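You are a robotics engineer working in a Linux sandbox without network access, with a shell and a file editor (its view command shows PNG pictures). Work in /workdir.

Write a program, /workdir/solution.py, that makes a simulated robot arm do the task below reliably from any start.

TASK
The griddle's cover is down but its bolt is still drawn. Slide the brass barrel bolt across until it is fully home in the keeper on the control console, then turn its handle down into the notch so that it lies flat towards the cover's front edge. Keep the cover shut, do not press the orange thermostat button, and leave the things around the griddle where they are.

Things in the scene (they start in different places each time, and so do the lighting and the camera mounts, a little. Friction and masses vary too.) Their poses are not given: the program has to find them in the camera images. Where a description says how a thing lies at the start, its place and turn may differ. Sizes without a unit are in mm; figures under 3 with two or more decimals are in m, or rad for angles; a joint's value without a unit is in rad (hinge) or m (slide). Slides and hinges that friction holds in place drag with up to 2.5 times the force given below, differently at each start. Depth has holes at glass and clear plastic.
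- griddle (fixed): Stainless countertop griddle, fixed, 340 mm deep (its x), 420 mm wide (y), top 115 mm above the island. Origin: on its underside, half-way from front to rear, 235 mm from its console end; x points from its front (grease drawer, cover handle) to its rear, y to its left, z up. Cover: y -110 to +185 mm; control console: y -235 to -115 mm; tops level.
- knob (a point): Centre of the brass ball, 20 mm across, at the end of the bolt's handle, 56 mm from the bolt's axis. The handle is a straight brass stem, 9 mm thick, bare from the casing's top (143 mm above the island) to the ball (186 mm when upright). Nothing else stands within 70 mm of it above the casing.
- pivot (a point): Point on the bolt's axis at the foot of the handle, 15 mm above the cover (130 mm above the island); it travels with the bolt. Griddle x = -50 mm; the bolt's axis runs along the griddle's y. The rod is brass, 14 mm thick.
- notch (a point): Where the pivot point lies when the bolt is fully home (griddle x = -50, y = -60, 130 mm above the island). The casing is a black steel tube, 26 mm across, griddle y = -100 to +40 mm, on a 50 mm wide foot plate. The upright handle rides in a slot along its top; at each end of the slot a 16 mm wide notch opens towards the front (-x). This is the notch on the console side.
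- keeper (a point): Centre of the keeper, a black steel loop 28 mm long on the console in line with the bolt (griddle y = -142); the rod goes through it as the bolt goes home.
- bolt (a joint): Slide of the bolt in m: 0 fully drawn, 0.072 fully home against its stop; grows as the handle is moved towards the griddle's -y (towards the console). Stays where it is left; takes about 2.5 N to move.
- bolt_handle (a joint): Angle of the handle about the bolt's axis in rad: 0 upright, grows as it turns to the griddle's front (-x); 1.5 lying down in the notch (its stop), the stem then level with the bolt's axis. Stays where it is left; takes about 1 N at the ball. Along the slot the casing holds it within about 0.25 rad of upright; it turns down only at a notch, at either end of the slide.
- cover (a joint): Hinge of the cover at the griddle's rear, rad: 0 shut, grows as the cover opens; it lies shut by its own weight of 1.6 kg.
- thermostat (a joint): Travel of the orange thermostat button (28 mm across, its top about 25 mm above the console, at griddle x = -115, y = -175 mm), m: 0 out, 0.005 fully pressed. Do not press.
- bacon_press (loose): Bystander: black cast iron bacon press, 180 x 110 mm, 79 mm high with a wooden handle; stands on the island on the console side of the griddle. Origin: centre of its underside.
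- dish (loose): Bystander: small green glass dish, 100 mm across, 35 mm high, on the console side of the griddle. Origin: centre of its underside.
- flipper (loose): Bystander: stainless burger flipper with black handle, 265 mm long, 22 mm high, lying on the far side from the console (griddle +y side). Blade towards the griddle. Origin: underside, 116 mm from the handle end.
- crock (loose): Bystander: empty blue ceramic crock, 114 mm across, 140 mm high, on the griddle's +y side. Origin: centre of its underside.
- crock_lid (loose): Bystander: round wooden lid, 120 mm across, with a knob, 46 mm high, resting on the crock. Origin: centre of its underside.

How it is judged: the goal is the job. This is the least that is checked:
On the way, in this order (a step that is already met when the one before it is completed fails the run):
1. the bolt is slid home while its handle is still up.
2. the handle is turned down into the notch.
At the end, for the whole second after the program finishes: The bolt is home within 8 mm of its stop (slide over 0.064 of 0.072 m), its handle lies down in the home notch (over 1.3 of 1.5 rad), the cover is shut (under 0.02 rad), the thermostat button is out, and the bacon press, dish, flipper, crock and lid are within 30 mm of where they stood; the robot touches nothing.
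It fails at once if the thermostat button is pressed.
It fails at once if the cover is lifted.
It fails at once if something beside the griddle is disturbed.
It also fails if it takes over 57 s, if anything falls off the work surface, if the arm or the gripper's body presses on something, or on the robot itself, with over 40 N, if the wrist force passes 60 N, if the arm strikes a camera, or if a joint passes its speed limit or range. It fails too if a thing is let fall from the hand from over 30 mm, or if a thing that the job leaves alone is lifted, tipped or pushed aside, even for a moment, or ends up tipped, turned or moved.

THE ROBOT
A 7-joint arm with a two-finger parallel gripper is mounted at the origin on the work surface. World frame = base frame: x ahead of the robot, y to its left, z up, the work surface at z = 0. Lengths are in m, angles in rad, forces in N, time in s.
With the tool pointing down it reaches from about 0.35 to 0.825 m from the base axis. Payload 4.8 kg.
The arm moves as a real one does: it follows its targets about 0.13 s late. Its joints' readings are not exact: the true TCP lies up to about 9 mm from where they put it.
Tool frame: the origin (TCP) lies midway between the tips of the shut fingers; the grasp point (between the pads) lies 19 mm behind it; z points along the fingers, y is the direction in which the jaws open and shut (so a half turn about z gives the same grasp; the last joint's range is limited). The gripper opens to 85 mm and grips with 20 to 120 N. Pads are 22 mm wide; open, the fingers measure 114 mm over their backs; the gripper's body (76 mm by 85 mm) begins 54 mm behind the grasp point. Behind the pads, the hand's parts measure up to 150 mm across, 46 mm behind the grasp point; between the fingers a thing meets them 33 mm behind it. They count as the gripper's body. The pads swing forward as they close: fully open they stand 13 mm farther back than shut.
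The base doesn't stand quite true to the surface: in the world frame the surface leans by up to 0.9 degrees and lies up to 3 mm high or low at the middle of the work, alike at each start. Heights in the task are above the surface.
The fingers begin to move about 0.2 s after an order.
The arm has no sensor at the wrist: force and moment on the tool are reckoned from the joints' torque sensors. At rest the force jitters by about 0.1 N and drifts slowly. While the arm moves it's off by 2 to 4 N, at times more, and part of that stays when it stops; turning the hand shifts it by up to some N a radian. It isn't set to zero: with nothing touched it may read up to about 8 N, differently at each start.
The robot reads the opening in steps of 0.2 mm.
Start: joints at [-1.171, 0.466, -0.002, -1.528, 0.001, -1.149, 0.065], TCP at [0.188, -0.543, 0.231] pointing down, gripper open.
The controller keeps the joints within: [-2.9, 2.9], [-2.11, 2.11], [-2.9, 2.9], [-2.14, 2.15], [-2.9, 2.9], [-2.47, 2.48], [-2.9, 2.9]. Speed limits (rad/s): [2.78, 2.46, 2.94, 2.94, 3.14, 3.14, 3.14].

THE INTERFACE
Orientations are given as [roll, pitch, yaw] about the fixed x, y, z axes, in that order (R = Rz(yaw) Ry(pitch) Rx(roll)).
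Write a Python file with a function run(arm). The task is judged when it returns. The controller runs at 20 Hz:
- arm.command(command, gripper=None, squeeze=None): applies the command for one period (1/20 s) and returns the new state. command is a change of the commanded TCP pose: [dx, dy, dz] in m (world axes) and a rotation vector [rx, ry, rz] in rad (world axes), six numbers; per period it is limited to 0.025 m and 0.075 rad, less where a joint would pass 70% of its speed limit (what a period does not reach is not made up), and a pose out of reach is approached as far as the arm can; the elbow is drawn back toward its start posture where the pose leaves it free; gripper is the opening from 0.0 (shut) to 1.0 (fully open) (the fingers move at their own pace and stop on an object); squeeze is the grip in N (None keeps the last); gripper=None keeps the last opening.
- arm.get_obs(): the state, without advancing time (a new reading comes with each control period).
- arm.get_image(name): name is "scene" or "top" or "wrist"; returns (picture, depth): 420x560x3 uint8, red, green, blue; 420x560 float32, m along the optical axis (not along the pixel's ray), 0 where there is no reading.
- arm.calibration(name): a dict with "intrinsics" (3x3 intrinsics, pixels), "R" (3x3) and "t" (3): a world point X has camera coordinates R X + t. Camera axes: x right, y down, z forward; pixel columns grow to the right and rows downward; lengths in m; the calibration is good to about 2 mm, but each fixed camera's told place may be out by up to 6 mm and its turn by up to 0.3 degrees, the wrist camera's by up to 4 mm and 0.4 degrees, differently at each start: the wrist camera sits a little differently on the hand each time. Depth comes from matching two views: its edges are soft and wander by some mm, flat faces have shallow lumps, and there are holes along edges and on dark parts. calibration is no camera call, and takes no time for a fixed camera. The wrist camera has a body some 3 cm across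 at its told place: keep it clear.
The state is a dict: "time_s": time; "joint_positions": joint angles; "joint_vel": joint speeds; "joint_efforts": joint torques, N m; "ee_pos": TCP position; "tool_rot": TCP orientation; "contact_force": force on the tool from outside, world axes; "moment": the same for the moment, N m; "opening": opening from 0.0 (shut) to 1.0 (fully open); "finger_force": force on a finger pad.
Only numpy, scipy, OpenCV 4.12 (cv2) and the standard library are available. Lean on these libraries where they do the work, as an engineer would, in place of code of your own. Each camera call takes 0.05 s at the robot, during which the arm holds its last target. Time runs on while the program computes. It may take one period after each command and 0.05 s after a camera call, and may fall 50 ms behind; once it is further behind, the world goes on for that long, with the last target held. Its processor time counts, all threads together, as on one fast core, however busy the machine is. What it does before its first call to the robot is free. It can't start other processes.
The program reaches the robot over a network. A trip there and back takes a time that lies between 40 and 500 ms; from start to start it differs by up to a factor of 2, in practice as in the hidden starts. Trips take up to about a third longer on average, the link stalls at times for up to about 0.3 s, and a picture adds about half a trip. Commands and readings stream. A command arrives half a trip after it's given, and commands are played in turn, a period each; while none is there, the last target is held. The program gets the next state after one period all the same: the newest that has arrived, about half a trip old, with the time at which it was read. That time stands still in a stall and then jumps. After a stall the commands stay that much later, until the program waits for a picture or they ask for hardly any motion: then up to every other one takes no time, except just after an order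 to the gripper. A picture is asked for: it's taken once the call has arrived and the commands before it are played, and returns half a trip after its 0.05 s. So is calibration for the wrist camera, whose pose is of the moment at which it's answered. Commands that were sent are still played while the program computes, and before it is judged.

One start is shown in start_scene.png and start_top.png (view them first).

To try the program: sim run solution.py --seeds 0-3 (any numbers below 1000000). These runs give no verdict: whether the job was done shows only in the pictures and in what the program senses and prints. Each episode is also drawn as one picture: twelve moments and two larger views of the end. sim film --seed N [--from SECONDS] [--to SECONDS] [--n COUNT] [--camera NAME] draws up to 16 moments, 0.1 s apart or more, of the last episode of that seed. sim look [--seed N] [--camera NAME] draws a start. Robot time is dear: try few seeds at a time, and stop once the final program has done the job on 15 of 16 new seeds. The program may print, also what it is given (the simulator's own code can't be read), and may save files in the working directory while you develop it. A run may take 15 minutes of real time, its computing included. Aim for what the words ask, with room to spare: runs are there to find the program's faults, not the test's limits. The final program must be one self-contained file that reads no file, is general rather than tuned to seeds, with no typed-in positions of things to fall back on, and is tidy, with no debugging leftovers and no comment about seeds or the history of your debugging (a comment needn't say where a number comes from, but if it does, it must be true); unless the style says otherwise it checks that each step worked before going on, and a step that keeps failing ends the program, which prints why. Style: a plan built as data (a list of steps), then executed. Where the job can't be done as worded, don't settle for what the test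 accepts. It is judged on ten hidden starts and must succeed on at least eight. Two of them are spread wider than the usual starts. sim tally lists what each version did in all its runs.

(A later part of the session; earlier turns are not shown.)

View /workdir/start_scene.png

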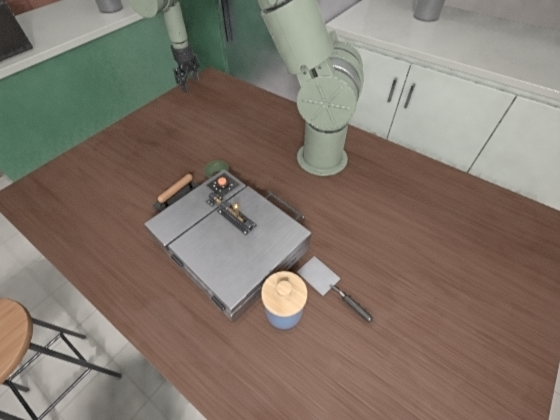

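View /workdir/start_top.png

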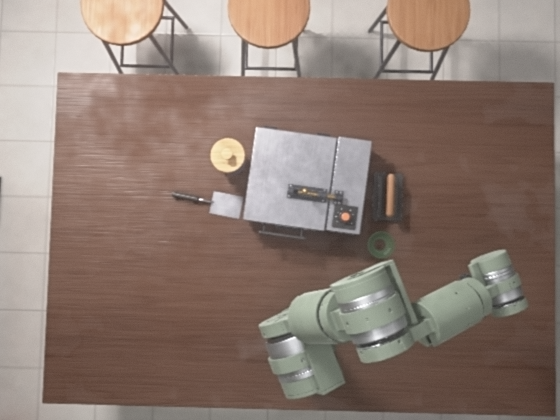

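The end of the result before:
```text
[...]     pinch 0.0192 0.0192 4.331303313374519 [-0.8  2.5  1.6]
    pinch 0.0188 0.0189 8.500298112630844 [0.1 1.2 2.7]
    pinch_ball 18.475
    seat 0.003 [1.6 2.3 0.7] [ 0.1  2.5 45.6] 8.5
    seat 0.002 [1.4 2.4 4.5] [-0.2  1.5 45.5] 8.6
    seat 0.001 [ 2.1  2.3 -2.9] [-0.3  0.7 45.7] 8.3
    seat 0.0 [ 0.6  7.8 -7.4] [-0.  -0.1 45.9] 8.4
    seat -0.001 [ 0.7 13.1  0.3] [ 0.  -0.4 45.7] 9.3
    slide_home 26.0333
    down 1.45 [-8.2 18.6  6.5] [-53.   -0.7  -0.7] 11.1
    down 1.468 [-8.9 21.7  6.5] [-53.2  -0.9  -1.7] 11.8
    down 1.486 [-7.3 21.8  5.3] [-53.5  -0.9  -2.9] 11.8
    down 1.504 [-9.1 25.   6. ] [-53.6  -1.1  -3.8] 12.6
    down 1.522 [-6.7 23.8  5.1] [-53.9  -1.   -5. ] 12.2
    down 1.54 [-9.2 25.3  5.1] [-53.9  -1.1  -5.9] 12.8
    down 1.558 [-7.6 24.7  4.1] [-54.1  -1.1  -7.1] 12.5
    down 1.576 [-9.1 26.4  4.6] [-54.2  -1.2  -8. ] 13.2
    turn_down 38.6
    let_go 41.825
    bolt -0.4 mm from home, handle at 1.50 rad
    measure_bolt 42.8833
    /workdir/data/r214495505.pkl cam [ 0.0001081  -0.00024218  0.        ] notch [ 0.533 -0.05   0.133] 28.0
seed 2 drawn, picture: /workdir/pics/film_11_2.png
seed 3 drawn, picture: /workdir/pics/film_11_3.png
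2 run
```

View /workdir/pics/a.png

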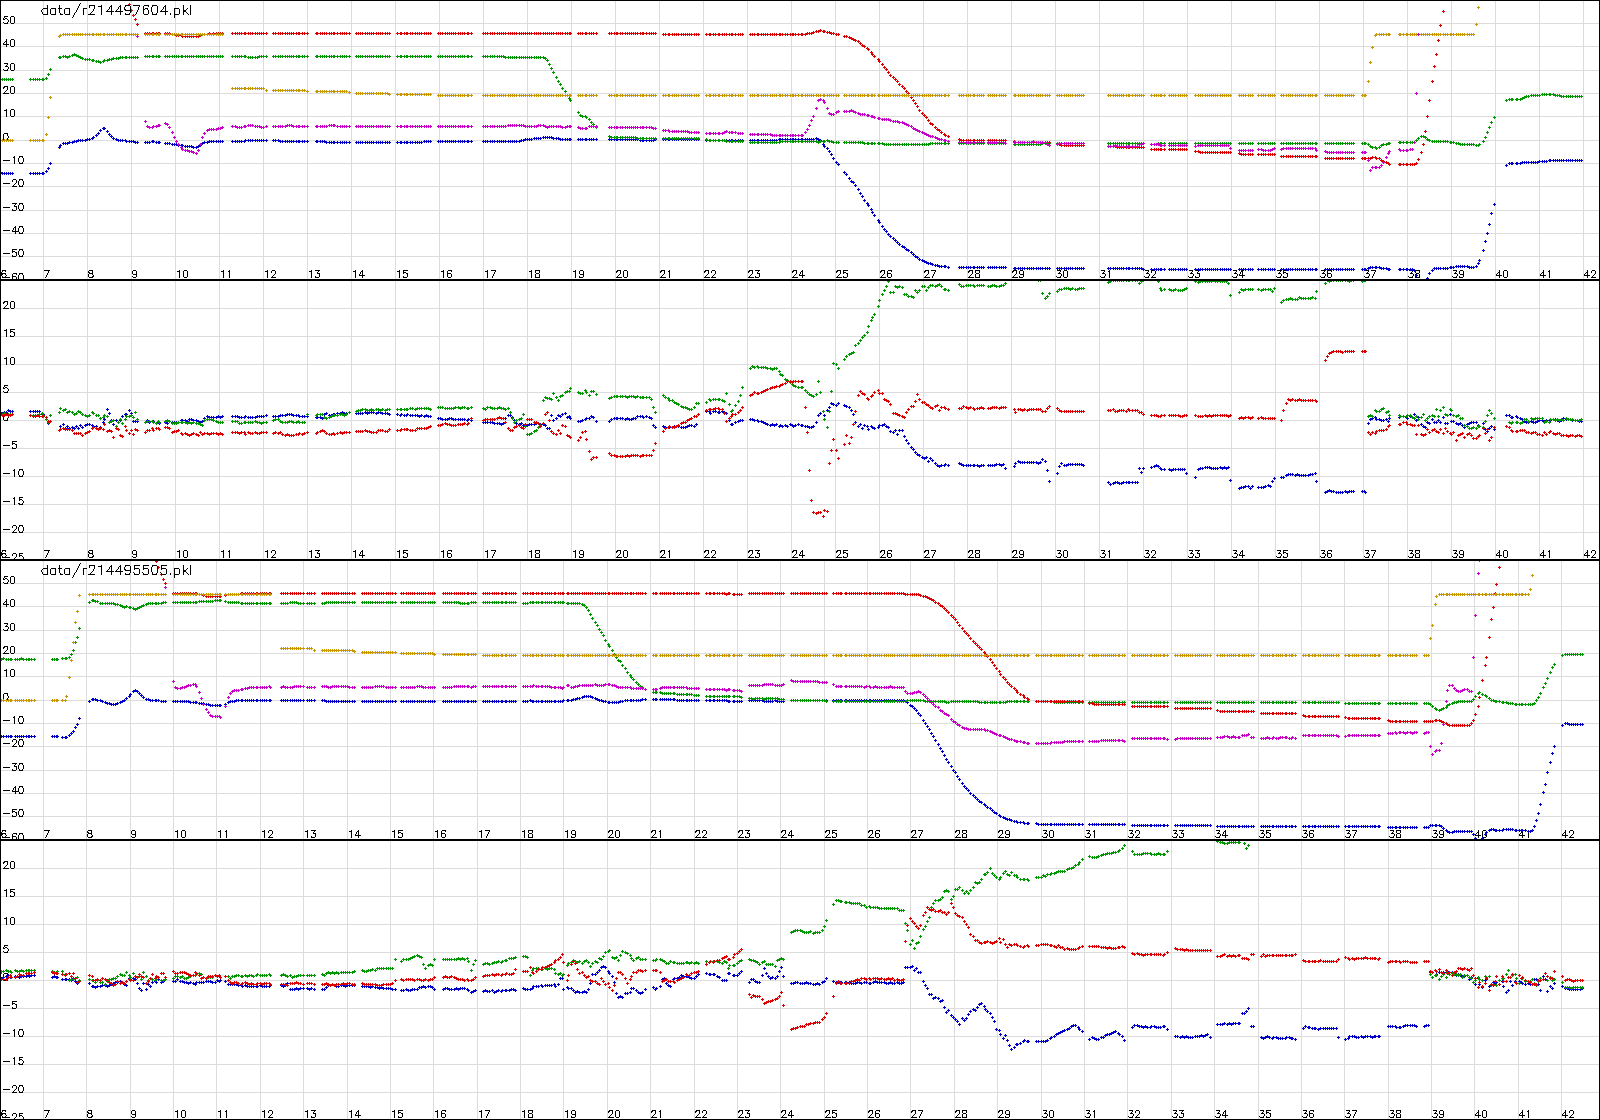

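```bash
cd /workdir; cat > an4.py <<'E'
import pickle,sys,numpy as np
from scipy.spatial.transform import Rotation as Ro
np.set_printoptions(precision=1,suppress=True,linewidth=220,sign=' ')
d=pickle.load(open(sys.argv[1],'rb'));L=d['log'];o,R=d['notch']
for p,s in L[::int(sys.argv[4]) if len(sys.argv)>4 else 6]:
    if float(sys.argv[2])<s['time_s']<float(sys.argv[3]):
        r=Ro.from_matrix(R.T@Ro.from_euler('xyz',s['tool_rot']).as_matrix()@np.diag([1,-1,-1])).as_rotvec()
        f=lambda v:' '.join(f'{x:6.1f}' for x in v)
        print(f"{s['time_s']:5.1f}",'cmd',f((p-o)@R*1e3),'|',f((s['ee_pos']-o)@R*1e3),'|r',f(r*1e3),'|F',f(s['contact_force']@R),'|q',' '.join(f'{x:7.4f}' for x in s['joint_positions']))
E
python3 an4.py data/r214497604.pkl 9 40
```

View /workdir/pics/film_11_2.png

```text
  9.4 cmd   -0.9   36.0   44.9 |   -0.9   35.6   45.5 |r   -1.1   -0.1    3.5 |F   -0.4   -0.3   -1.9 |q -0.0975  0.3024 -0.1050 -1.9488  0.0261 -0.8819 -0.1174
  9.6 cmd   -0.9   36.0   44.9 |   -1.0   35.7   45.6 |r   -0.9   -0.5    3.6 |F   -0.6   -0.4   -1.6 |q -0.0958  0.3024 -0.1072 -1.9488  0.0272 -0.8816 -0.1184
 10.0 cmd   -0.9   36.0   44.9 |   -2.1   35.8   44.9 |r   -0.8    1.4    3.6 |F   -0.5   -0.6   -2.1 |q -0.0909  0.3045 -0.1129 -1.9488  0.0296 -0.8816 -0.1206
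 10.3 cmd   -0.9   36.0   44.9 |   -2.9   35.8   44.4 |r   -0.7    2.6    3.4 |F    0.1   -0.5   -2.8 |q -0.0872  0.3060 -0.1175 -1.9488  0.0315 -0.8816 -0.1224
 10.6 cmd   -0.9   36.0   44.9 |   -1.6   35.7   45.1 |r   -0.9    0.5    3.5 |F   -0.2   -0.9   -2.7 |q -0.0839  0.3070 -0.1215 -1.9457  0.0332 -0.8816 -0.1239
 10.9 cmd   -0.9   36.0   44.9 |   -0.7   35.6   45.5 |r   -1.0   -0.9    3.5 |F    0.5   -0.3   -2.5 |q -0.0809  0.3082 -0.1252 -1.9433  0.0349 -0.8816 -0.1253
 11.4 cmd   -0.9   36.0   44.9 |   -0.5   35.6   45.5 |r   -1.1   -1.4    3.5 |F    0.7   -0.3   -2.3 |q -0.0770  0.3096 -0.1299 -1.9416  0.0369 -0.8816 -0.1271
 11.7 cmd   -0.9   36.0   44.9 |   -0.4   35.5   45.6 |r   -1.1   -1.7    3.5 |F    0.5   -0.5   -2.4 |q -0.0754  0.3101 -0.1319 -1.9409  0.0378 -0.8816 -0.1280
 12.0 cmd   -0.9   36.0   44.9 |   -0.4   35.6   45.6 |r   -1.1   -1.6    3.6 |F    0.7   -0.5   -2.2 |q -0.0733  0.3110 -0.1343 -1.9402  0.0389 -0.8816 -0.1289
 12.4 cmd   -0.9   36.0   44.9 |   -0.7   35.6   45.6 |r   -1.0   -0.7    3.6 |F    0.8   -0.4   -2.6 |q -0.0713  0.3117 -0.1368 -1.9395  0.0400 -0.8827 -0.1299
 12.7 cmd   -0.9   36.0   44.9 |   -0.7   35.6   45.6 |r   -1.0   -0.8    3.5 |F    0.8   -0.5   -2.7 |q -0.0697  0.3123 -0.1388 -1.9389  0.0409 -0.8827 -0.1307
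 13.2 cmd   -0.9   36.0   44.9 |   -0.7   35.7   45.6 |r   -0.9   -0.8    3.6 |F    0.4    0.8   -2.4 |q -0.0674  0.3131 -0.1414 -1.9381  0.0422 -0.8828 -0.1318
 13.5 cmd   -0.9   36.0   44.9 |   -0.9   35.7   45.6 |r   -0.9   -0.2    3.6 |F    0.7    0.5   -2.5 |q -0.0668  0.3133 -0.1423 -1.9377  0.0425 -0.8836 -0.1322
 13.8 cmd   -0.9   36.0   44.9 |   -0.9   35.7   45.6 |r   -0.9   -0.2    3.6 |F    1.3    1.0   -2.3 |q -0.0655  0.3138 -0.1438 -1.9374  0.0432 -0.8836 -0.1327
 14.2 cmd   -0.9   36.0   44.9 |   -0.9   35.7   45.6 |r   -0.9   -0.2    3.6 |F    1.2    1.7   -2.1 |q -0.0641  0.3143 -0.1455 -1.9369  0.0439 -0.8836 -0.1334
 14.5 cmd   -0.9   36.0   44.9 |   -0.9   35.6   45.6 |r   -0.9   -0.3    3.5 |F    1.3    1.6   -2.2 |q -0.0635  0.3145 -0.1464 -1.9367  0.0443 -0.8836 -0.1337
 14.8 cmd   -0.9   36.0   44.9 |   -0.9   35.6   45.6 |r   -1.0   -0.3    3.5 |F    1.1    1.8   -2.1 |q -0.0626  0.3149 -0.1475 -1.9363  0.0448 -0.8836 -0.1342
 15.2 cmd   -0.9   36.0   44.9 |   -0.9   35.6   45.6 |r   -1.0   -0.3    3.6 |F    0.9    1.8   -1.8 |q -0.0617  0.3152 -0.1485 -1.9360  0.0452 -0.8836 -0.1346
 15.5 cmd   -0.9   36.0   44.9 |   -0.9   35.6   45.6 |r   -1.0   -0.3    3.5 |F    0.7    2.0   -1.6 |q -0.0611  0.3155 -0.1493 -1.9358  0.0456 -0.8836 -0.1349
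 16.0 cmd   -0.9   36.0   44.9 |   -0.8   35.6   45.6 |r   -1.0   -0.4    3.5 |F    0.3    2.3   -1.0 |q -0.0602  0.3158 -0.1504 -1.9355  0.0461 -0.8836 -0.1353
 16.3 cmd   -0.9   36.0   44.9 |   -0.8   35.6   45.6 |r   -1.0   -0.4    3.5 |F    0.3    2.1   -0.9 |q -0.0599  0.3159 -0.1508 -1.9354  0.0463 -0.8836 -0.1355
 16.6 cmd   -0.9   36.0   44.9 |   -0.8   35.6   45.6 |r   -1.0   -0.4    3.5 |F    0.1    2.2   -0.6 |q -0.0594  0.3161 -0.1514 -1.9352  0.0465 -0.8836 -0.1358
 17.1 cmd   -0.9   36.0   44.9 |   -0.8   35.6   45.6 |r   -1.0   -0.5    3.5 |F   -0.5    2.2    0.2 |q -0.0588  0.3163 -0.1521 -1.9350  0.0469 -0.8836 -0.1361
 17.4 cmd   -0.9   36.0   44.9 |   -0.8   35.6   45.6 |r   -1.0   -0.5    3.7 |F   -0.7    2.1    0.3 |q -0.0588  0.3164 -0.1521 -1.9349  0.0469 -0.8836 -0.1362
 17.7 cmd   -0.2   36.0   44.9 |   -0.8   35.4   45.6 |r   -1.4   -0.5    3.6 |F   -0.1   -0.4   -1.4 |q -0.0580  0.3167 -0.1533 -1.9346  0.0468 -0.8836 -0.1364
 18.0 cmd   -0.0   35.0   44.9 |    0.2   35.5   45.6 |r   -1.0   -1.1    3.1 |F   -0.9   -2.6    0.1 |q -0.0579  0.3182 -0.1534 -1.9325  0.0477 -0.8836 -0.1364
 18.3 cmd   -0.0   29.6   44.9 |    0.8   35.5   45.6 |r   -1.2   -1.6    8.0 |F   -0.8   -1.1   -1.1 |q -0.0579  0.3188 -0.1534 -1.9315  0.0478 -0.8836 -0.1412
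 18.6 cmd    0.0   21.2   44.9 |    0.8   29.0   45.6 |r   -0.8   -1.6    5.8 |F   -0.1    4.6   -2.4 |q -0.0717  0.3214 -0.1551 -1.9278  0.0496 -0.8847 -0.1556
 18.9 cmd    0.1   12.2   44.9 |    0.3   19.1   45.6 |r   -0.7   -0.8    3.4 |F    0.5    5.1   -2.7 |q -0.0925  0.3253 -0.1575 -1.9223  0.0516 -0.8870 -0.1770
 19.2 cmd    0.1    5.1   44.9 |    0.2   10.7   45.5 |r   -1.0   -0.4    2.4 |F   -0.3    4.8   -3.2 |q -0.1100  0.3292 -0.1593 -1.9170  0.0528 -0.8888 -0.1958
 19.5 cmd    0.1    1.9   44.9 |    0.2    6.5   45.6 |r   -0.6   -0.4    4.3 |F    0.5    5.2   -6.8 |q -0.1196  0.3308 -0.1594 -1.9142  0.0537 -0.8899 -0.2079
 20.0 cmd    0.1    1.8   44.9 |    0.1    1.2   45.5 |r   -1.1   -0.4    3.0 |F    0.3    4.2   -6.4 |q -0.1304  0.3333 -0.1605 -1.9107  0.0542 -0.8908 -0.2186
 20.4 cmd    0.1    1.8   44.9 |    0.1    1.2   45.5 |r   -1.1   -0.4    3.0 |F    0.1    4.2   -6.4 |q -0.1304  0.3334 -0.1605 -1.9108  0.0542 -0.8908 -0.2186
 20.6 cmd    0.1    1.5   44.9 |   -0.0    0.6   45.5 |r   -1.2   -0.4    1.6 |F    0.4    4.1   -6.3 |q -0.1318  0.3333 -0.1605 -1.9108  0.0542 -0.8908 -0.2186
 21.1 cmd    0.1    0.8   44.9 |    0.1    0.5   45.4 |r   -0.5   -0.4    2.1 |F   -1.2    4.3   -2.0 |q -0.1342  0.3333 -0.1584 -1.9107  0.0541 -0.8908 -0.2194
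 21.4 cmd    0.1    0.8   44.9 |    0.2    0.6   45.4 |r   -0.3   -0.4    2.9 |F   -1.2    2.9   -1.2 |q -0.1346  0.3333 -0.1579 -1.9107  0.0541 -0.8908 -0.2201
 21.7 cmd    0.1    0.3   44.9 |    0.3    0.6   45.3 |r   -0.1   -0.4    2.9 |F   -1.1    1.9    0.1 |q -0.1351  0.3333 -0.1573 -1.9107  0.0541 -0.8908 -0.2201
 22.1 cmd    0.1   -0.2   44.9 |   -0.0   -0.0   45.3 |r    0.3    0.2    2.6 |F    1.5    3.6    1.9 |q -0.1377  0.3333 -0.1565 -1.9107  0.0541 -0.8914 -0.2215
 22.4 cmd    0.1   -0.2   44.9 |   -0.1   -0.2   45.3 |r    0.3    0.2    2.4 |F    1.5    3.5    1.9 |q -0.1380  0.3333 -0.1565 -1.9107  0.0541 -0.8914 -0.2217
 22.7 cmd    0.1   -0.9   44.9 |   -0.0   -0.5   45.3 |r   -0.6    0.5    3.5 |F   -0.4    2.7    1.0 |q -0.1385  0.3333 -0.1557 -1.9107  0.0526 -0.8915 -0.2217
 23.1 cmd    0.1   -1.2   44.9 |   -0.1   -0.9   45.2 |r   -0.2    0.5    4.1 |F   -0.1    9.4    4.8 |q -0.1406  0.3333 -0.1547 -1.9107  0.0527 -0.8915 -0.2235
 23.4 cmd    0.1   -1.2   44.9 |   -0.0   -0.9   45.2 |r   -0.2    0.5    4.2 |F   -0.8    9.2    5.4 |q -0.1408  0.3333 -0.1545 -1.9107  0.0527 -0.8915 -0.2235
 23.8 cmd    0.1   -0.4   44.9 |    0.0   -0.8   45.2 |r   -0.0    0.5    4.3 |F   -0.9    8.2    6.2 |q -0.1411  0.3333 -0.1541 -1.9107  0.0527 -0.8915 -0.2235
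 24.0 cmd   -0.5   -0.2   44.9 |    0.1   -0.7   45.2 |r    0.0    0.4    4.6 |F   -1.1    6.1    6.8 |q -0.1411  0.3333 -0.1538 -1.9107  0.0527 -0.8915 -0.2235
 24.4 cmd   -3.5   -0.2   44.8 |    0.2   -0.7   45.4 |r    0.0   -0.2    4.6 |F   -1.2    4.8   -2.2 |q -0.1411  0.3326 -0.1537 -1.9108  0.0527 -0.8915 -0.2235
 24.6 cmd   -8.9   -0.2   44.2 |   -0.4   -0.8   46.8 |r   -0.5   -2.3    5.1 |F    1.1    4.9  -16.5 |q -0.1411  0.3282 -0.1537 -1.9130  0.0516 -0.8914 -0.2235
 24.9 cmd  -16.1   -0.3   42.6 |   -8.1   -1.1   45.5 |r   -0.2   -1.2    1.2 |F    2.8   10.1   -3.5 |q -0.1409  0.3183 -0.1571 -1.9315  0.0517 -0.8840 -0.2235
 25.2 cmd  -24.5   -0.3   39.3 |  -14.9   -1.1   44.2 |r   -0.7   -1.9    2.5 |F    2.3   11.3   -2.7 |q -0.1383  0.3090 -0.1619 -1.9497  0.0517 -0.8744 -0.2275
 25.6 cmd  -33.0   -0.3   34.1 |  -22.7   -1.2   41.4 |r   -1.3   -1.3    3.5 |F   -0.9   14.2    5.1 |q -0.1361  0.3015 -0.1669 -1.9704  0.0517 -0.8618 -0.2320
 25.8 cmd  -40.8   -0.4   27.3 |  -31.1   -1.5   36.8 |r   -2.4   -0.4    5.3 |F   -1.4   18.3    4.3 |q -0.1340  0.2961 -0.1718 -1.9942  0.0518 -0.8442 -0.2374
 26.1 cmd  -46.9   -0.4   19.5 |  -39.4   -1.9   30.0 |r   -4.2    0.7    8.5 |F   -1.1   23.8    3.6 |q -0.1319  0.2950 -0.1768 -2.0197  0.0518 -0.8208 -0.2444
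 26.4 cmd  -51.2   -0.4   11.6 |  -44.7   -1.8   24.0 |r   -4.3   -3.8    8.9 |F   -1.9   23.8    0.7 |q -0.1301  0.2950 -0.1820 -2.0411  0.0565 -0.7952 -0.2519
 26.8 cmd  -53.7   -0.4    4.6 |  -49.2   -1.8   16.8 |r   -4.0   -5.5    9.0 |F   -5.2   21.9    2.5 |q -0.1284  0.3008 -0.1870 -2.0585  0.0624 -0.7709 -0.2598
 27.1 cmd  -55.0   -0.4   -0.7 |  -52.4   -1.7    9.5 |r   -3.6   -3.6    9.0 |F   -6.7   23.2    2.7 |q -0.1272  0.3115 -0.1906 -2.0701  0.0681 -0.7510 -0.2666
 27.4 cmd  -55.5   -0.5   -3.7 |  -54.0   -1.7    3.9 |r   -3.4   -2.9    9.0 |F   -8.3   24.3    1.8 |q -0.1265  0.3207 -0.1929 -2.0774  0.0729 -0.7357 -0.2718
 27.9 cmd  -55.5   -0.5   -4.3 |  -54.8   -1.6   -0.1 |r   -3.3   -2.3    9.0 |F   -7.9   23.8    2.1 |q -0.1262  0.3281 -0.1942 -2.0817  0.0764 -0.7249 -0.2755
 28.2 cmd  -55.5   -0.5   -4.3 |  -54.8   -1.6   -0.1 |r   -3.3   -2.4    9.0 |F   -8.1   23.9    2.0 |q -0.1262  0.3281 -0.1942 -2.0818  0.0765 -0.7247 -0.2756
 28.5 cmd  -55.5   -0.5   -4.3 |  -54.8   -1.6   -0.1 |r   -3.3   -2.4    9.0 |F   -8.1   23.9    2.0 |q -0.1262  0.3281 -0.1942 -2.0818  0.0765 -0.7247 -0.2756
 28.8 cmd  -55.6   -0.5   -5.1 |  -54.8   -1.6   -0.1 |r   -3.3   -2.4    9.0 |F   -8.1   24.0    2.3 |q -0.1262  0.3281 -0.1942 -2.0818  0.0765 -0.7247 -0.2756
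 29.2 cmd  -55.6   -0.5   -5.3 |  -55.0   -1.7   -1.1 |r   -3.7   -2.0    9.7 |F   -7.6   25.2    1.9 |q -0.1262  0.3300 -0.1942 -2.0829  0.0765 -0.7220 -0.2763
 29.5 cmd  -55.7   -0.5   -5.3 |  -55.0   -1.7   -1.1 |r   -3.7   -2.0    9.7 |F   -7.6   25.2    1.8 |q -0.1262  0.3300 -0.1942 -2.0829  0.0765 -0.7220 -0.2763
 29.8 cmd  -55.7   -0.5   -6.2 |  -54.9   -1.5   -1.2 |r   -3.1   -2.4    9.1 |F   -9.0   22.1    2.0 |q -0.1262  0.3300 -0.1942 -2.0829  0.0775 -0.7218 -0.2765
 30.2 cmd  -55.7   -0.5   -6.3 |  -55.1   -1.6   -2.2 |r   -3.5   -1.9    9.7 |F   -8.1   23.5    1.5 |q -0.1262  0.3320 -0.1942 -2.0839  0.0775 -0.7192 -0.2771
 30.5 cmd  -55.8   -0.5   -6.4 |  -55.1   -1.6   -2.2 |r   -3.5   -1.9   10.2 |F   -8.0   23.5    1.4 |q -0.1262  0.3320 -0.1942 -2.0839  0.0775 -0.7192 -0.2776
 30.6 cmd  -55.8   -0.5   -7.3 |  -55.1   -1.6   -2.2 |r   -3.5   -1.9   10.2 |F   -8.1   23.4    1.4 |q -0.1262  0.3320 -0.1942 -2.0839  0.0775 -0.7193 -0.2776
 31.4 cmd  -55.8   -0.5   -7.3 |  -55.2   -1.7   -3.0 |r   -3.0   -1.8    8.9 |F  -11.3   25.1    1.6 |q -0.1262  0.3340 -0.1950 -2.0840  0.0794 -0.7175 -0.2784
 31.7 cmd  -55.8   -0.5   -7.6 |  -55.2   -1.7   -3.0 |r   -3.0   -1.8    8.9 |F  -11.2   25.1    1.7 |q -0.1262  0.3340 -0.1950 -2.0840  0.0794 -0.7175 -0.2784
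 32.2 cmd  -55.9   -0.5   -8.3 |  -55.3   -1.7   -3.9 |r   -3.5   -2.1    9.5 |F   -8.6   26.1    0.7 |q -0.1262  0.3352 -0.1950 -2.0855  0.0794 -0.7144 -0.2790
 32.5 cmd  -55.9   -0.5   -8.3 |  -55.4   -1.6   -4.2 |r   -3.0   -2.0    8.7 |F   -8.8   23.3    0.9 |q -0.1262  0.3360 -0.1950 -2.0856  0.0804 -0.7139 -0.2790
 32.8 cmd  -55.9   -0.5   -8.8 |  -55.4   -1.6   -4.2 |r   -3.0   -2.0    8.7 |F   -8.9   23.2    0.8 |q -0.1262  0.3360 -0.1950 -2.0856  0.0804 -0.7139 -0.2790
 33.2 cmd  -55.9   -0.5   -9.3 |  -55.4   -1.7   -5.1 |r   -3.4   -1.7    9.9 |F   -8.9   24.5    0.7 |q -0.1262  0.3378 -0.1950 -2.0864  0.0804 -0.7114 -0.2803
 33.5 cmd  -55.9   -0.5   -9.3 |  -55.5   -1.7   -5.3 |r   -3.4   -1.7    9.9 |F   -8.6   24.8    0.6 |q -0.1262  0.3381 -0.1950 -2.0865  0.0804 -0.7111 -0.2803
 33.8 cmd  -55.9   -0.5  -10.0 |  -55.5   -1.7   -5.3 |r   -3.4   -1.7    9.9 |F   -8.5   24.7    0.8 |q -0.1262  0.3381 -0.1950 -2.0865  0.0804 -0.7111 -0.2803
 34.3 cmd  -55.9   -0.5  -10.3 |  -55.4   -1.6   -6.1 |r   -3.1   -1.4    9.8 |F  -12.0   23.2    0.3 |q -0.1262  0.3401 -0.1950 -2.0866  0.0815 -0.7094 -0.2810
 34.5 cmd  -55.9   -0.5  -10.3 |  -55.4   -1.6   -6.1 |r   -3.1   -1.3    9.7 |F  -11.8   23.3    0.4 |q -0.1262  0.3402 -0.1950 -2.0866  0.0815 -0.7093 -0.2810
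 34.9 cmd  -55.9   -0.5  -11.2 |  -55.4   -1.6   -6.1 |r   -3.1   -1.4    9.8 |F  -11.9   23.3    0.4 |q -0.1262  0.3402 -0.1950 -2.0866  0.0815 -0.7093 -0.2810
 35.3 cmd  -55.9   -0.5  -11.3 |  -55.5   -1.4   -7.3 |r   -3.0   -1.5    9.5 |F   -9.8   21.6    3.6 |q -0.1262  0.3421 -0.1950 -2.0880  0.0826 -0.7059 -0.2816
 35.6 cmd  -55.9   -0.5  -11.3 |  -55.5   -1.4   -7.3 |r   -3.0   -1.5    9.5 |F   -9.8   21.7    3.6 |q -0.1262  0.3421 -0.1950 -2.0880  0.0826 -0.7059 -0.2816
 35.9 cmd  -55.9   -0.5  -12.3 |  -55.5   -1.4   -7.3 |r   -3.0   -1.5   10.1 |F   -9.6   21.7    3.4 |q -0.1262  0.3421 -0.1950 -2.0880  0.0826 -0.7059 -0.2822
 36.3 cmd  -55.9   -0.5  -12.3 |  -55.4   -1.6   -7.9 |r   -2.9   -1.7    9.4 |F  -12.8   25.0   12.2 |q -0.1262  0.3439 -0.1956 -2.0880  0.0837 -0.7042 -0.2829
 36.6 cmd  -55.9   -0.5  -11.4 |  -55.4   -1.6   -7.9 |r   -2.9   -1.7    9.4 |F  -12.9   24.9   12.2 |q -0.1262  0.3439 -0.1956 -2.0880  0.0837 -0.7042 -0.2829
 37.0 cmd  -55.9   -0.5  -11.3 |  -55.4   -1.6   -7.9 |r   -2.9   -1.7    9.4 |F  -12.9   24.9   12.2 |q -0.1262  0.3439 -0.1956 -2.0880  0.0837 -0.7042 -0.2829
 37.4 cmd  -55.9   -0.5  -11.3 |  -54.7   -3.1   -8.1 |r   -4.6   -4.8    5.7 |F    0.0    1.5   -1.9 |q -0.1261  0.3449 -0.1989 -2.0878  0.0847 -0.7002 -0.2828
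 37.6 cmd  -55.9   -0.5  -11.3 |  -55.5   -1.4  -10.3 |r   -2.1   -0.7    4.4 |F    0.2    0.7   -1.0 |q -0.1239  0.3504 -0.1992 -2.0878  0.0890 -0.6995 -0.2828
 38.0 cmd  -55.8   -0.6    0.9 |  -55.6   -1.0  -10.7 |r   -1.3   -0.5    4.0 |F    0.4    0.7   -0.5 |q -0.1234  0.3511 -0.1995 -2.0878  0.0905 -0.6993 -0.2834
 38.2 cmd  -55.6   -0.9   32.0 |  -60.4    0.5   -8.4 |r    2.1   10.2    1.9 |F    0.5    0.0   -1.0 |q -0.1202  0.3459 -0.2025 -2.0878  0.0905 -0.7158 -0.2810
 38.6 cmd  -55.2   -1.3   68.6 |  -55.8   -0.5   24.9 |r    0.8   -1.8    2.4 |F    0.0    0.9   -1.8 |q -0.1082  0.2851 -0.2127 -2.0554  0.0724 -0.7958 -0.2648
 38.9 cmd  -55.0   -1.6   94.6 |  -55.0   -0.8   61.1 |r    1.0   -4.8    2.7 |F   -0.7    1.0   -1.4 |q -0.0965  0.2247 -0.2209 -2.0149  0.0539 -0.8923 -0.2477
 39.1 cmd  -54.6   -1.5  100.1 |  -54.2   -1.7   91.3 |r   -0.3   -5.1    3.5 |F   -0.8    0.9   -2.8 |q -0.0896  0.1818 -0.2241 -1.9746  0.0389 -0.9738 -0.2347
 39.5 cmd  -38.6    5.8  100.0 |  -54.6   -2.1  100.5 |r   -0.9   -0.9    3.1 |F   -0.5   -1.6   -2.9 |q -0.0885  0.1716 -0.2242 -1.9595  0.0337 -1.0029 -0.2301
 39.8 cmd  -15.8   16.1  100.0 |  -43.6    1.3  103.5 |r   -2.3   -6.7   -0.3 |F   -1.8   -0.2   -2.4 |q -0.0843  0.1807 -0.2155 -1.9393  0.0336 -1.0079 -0.2132
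```

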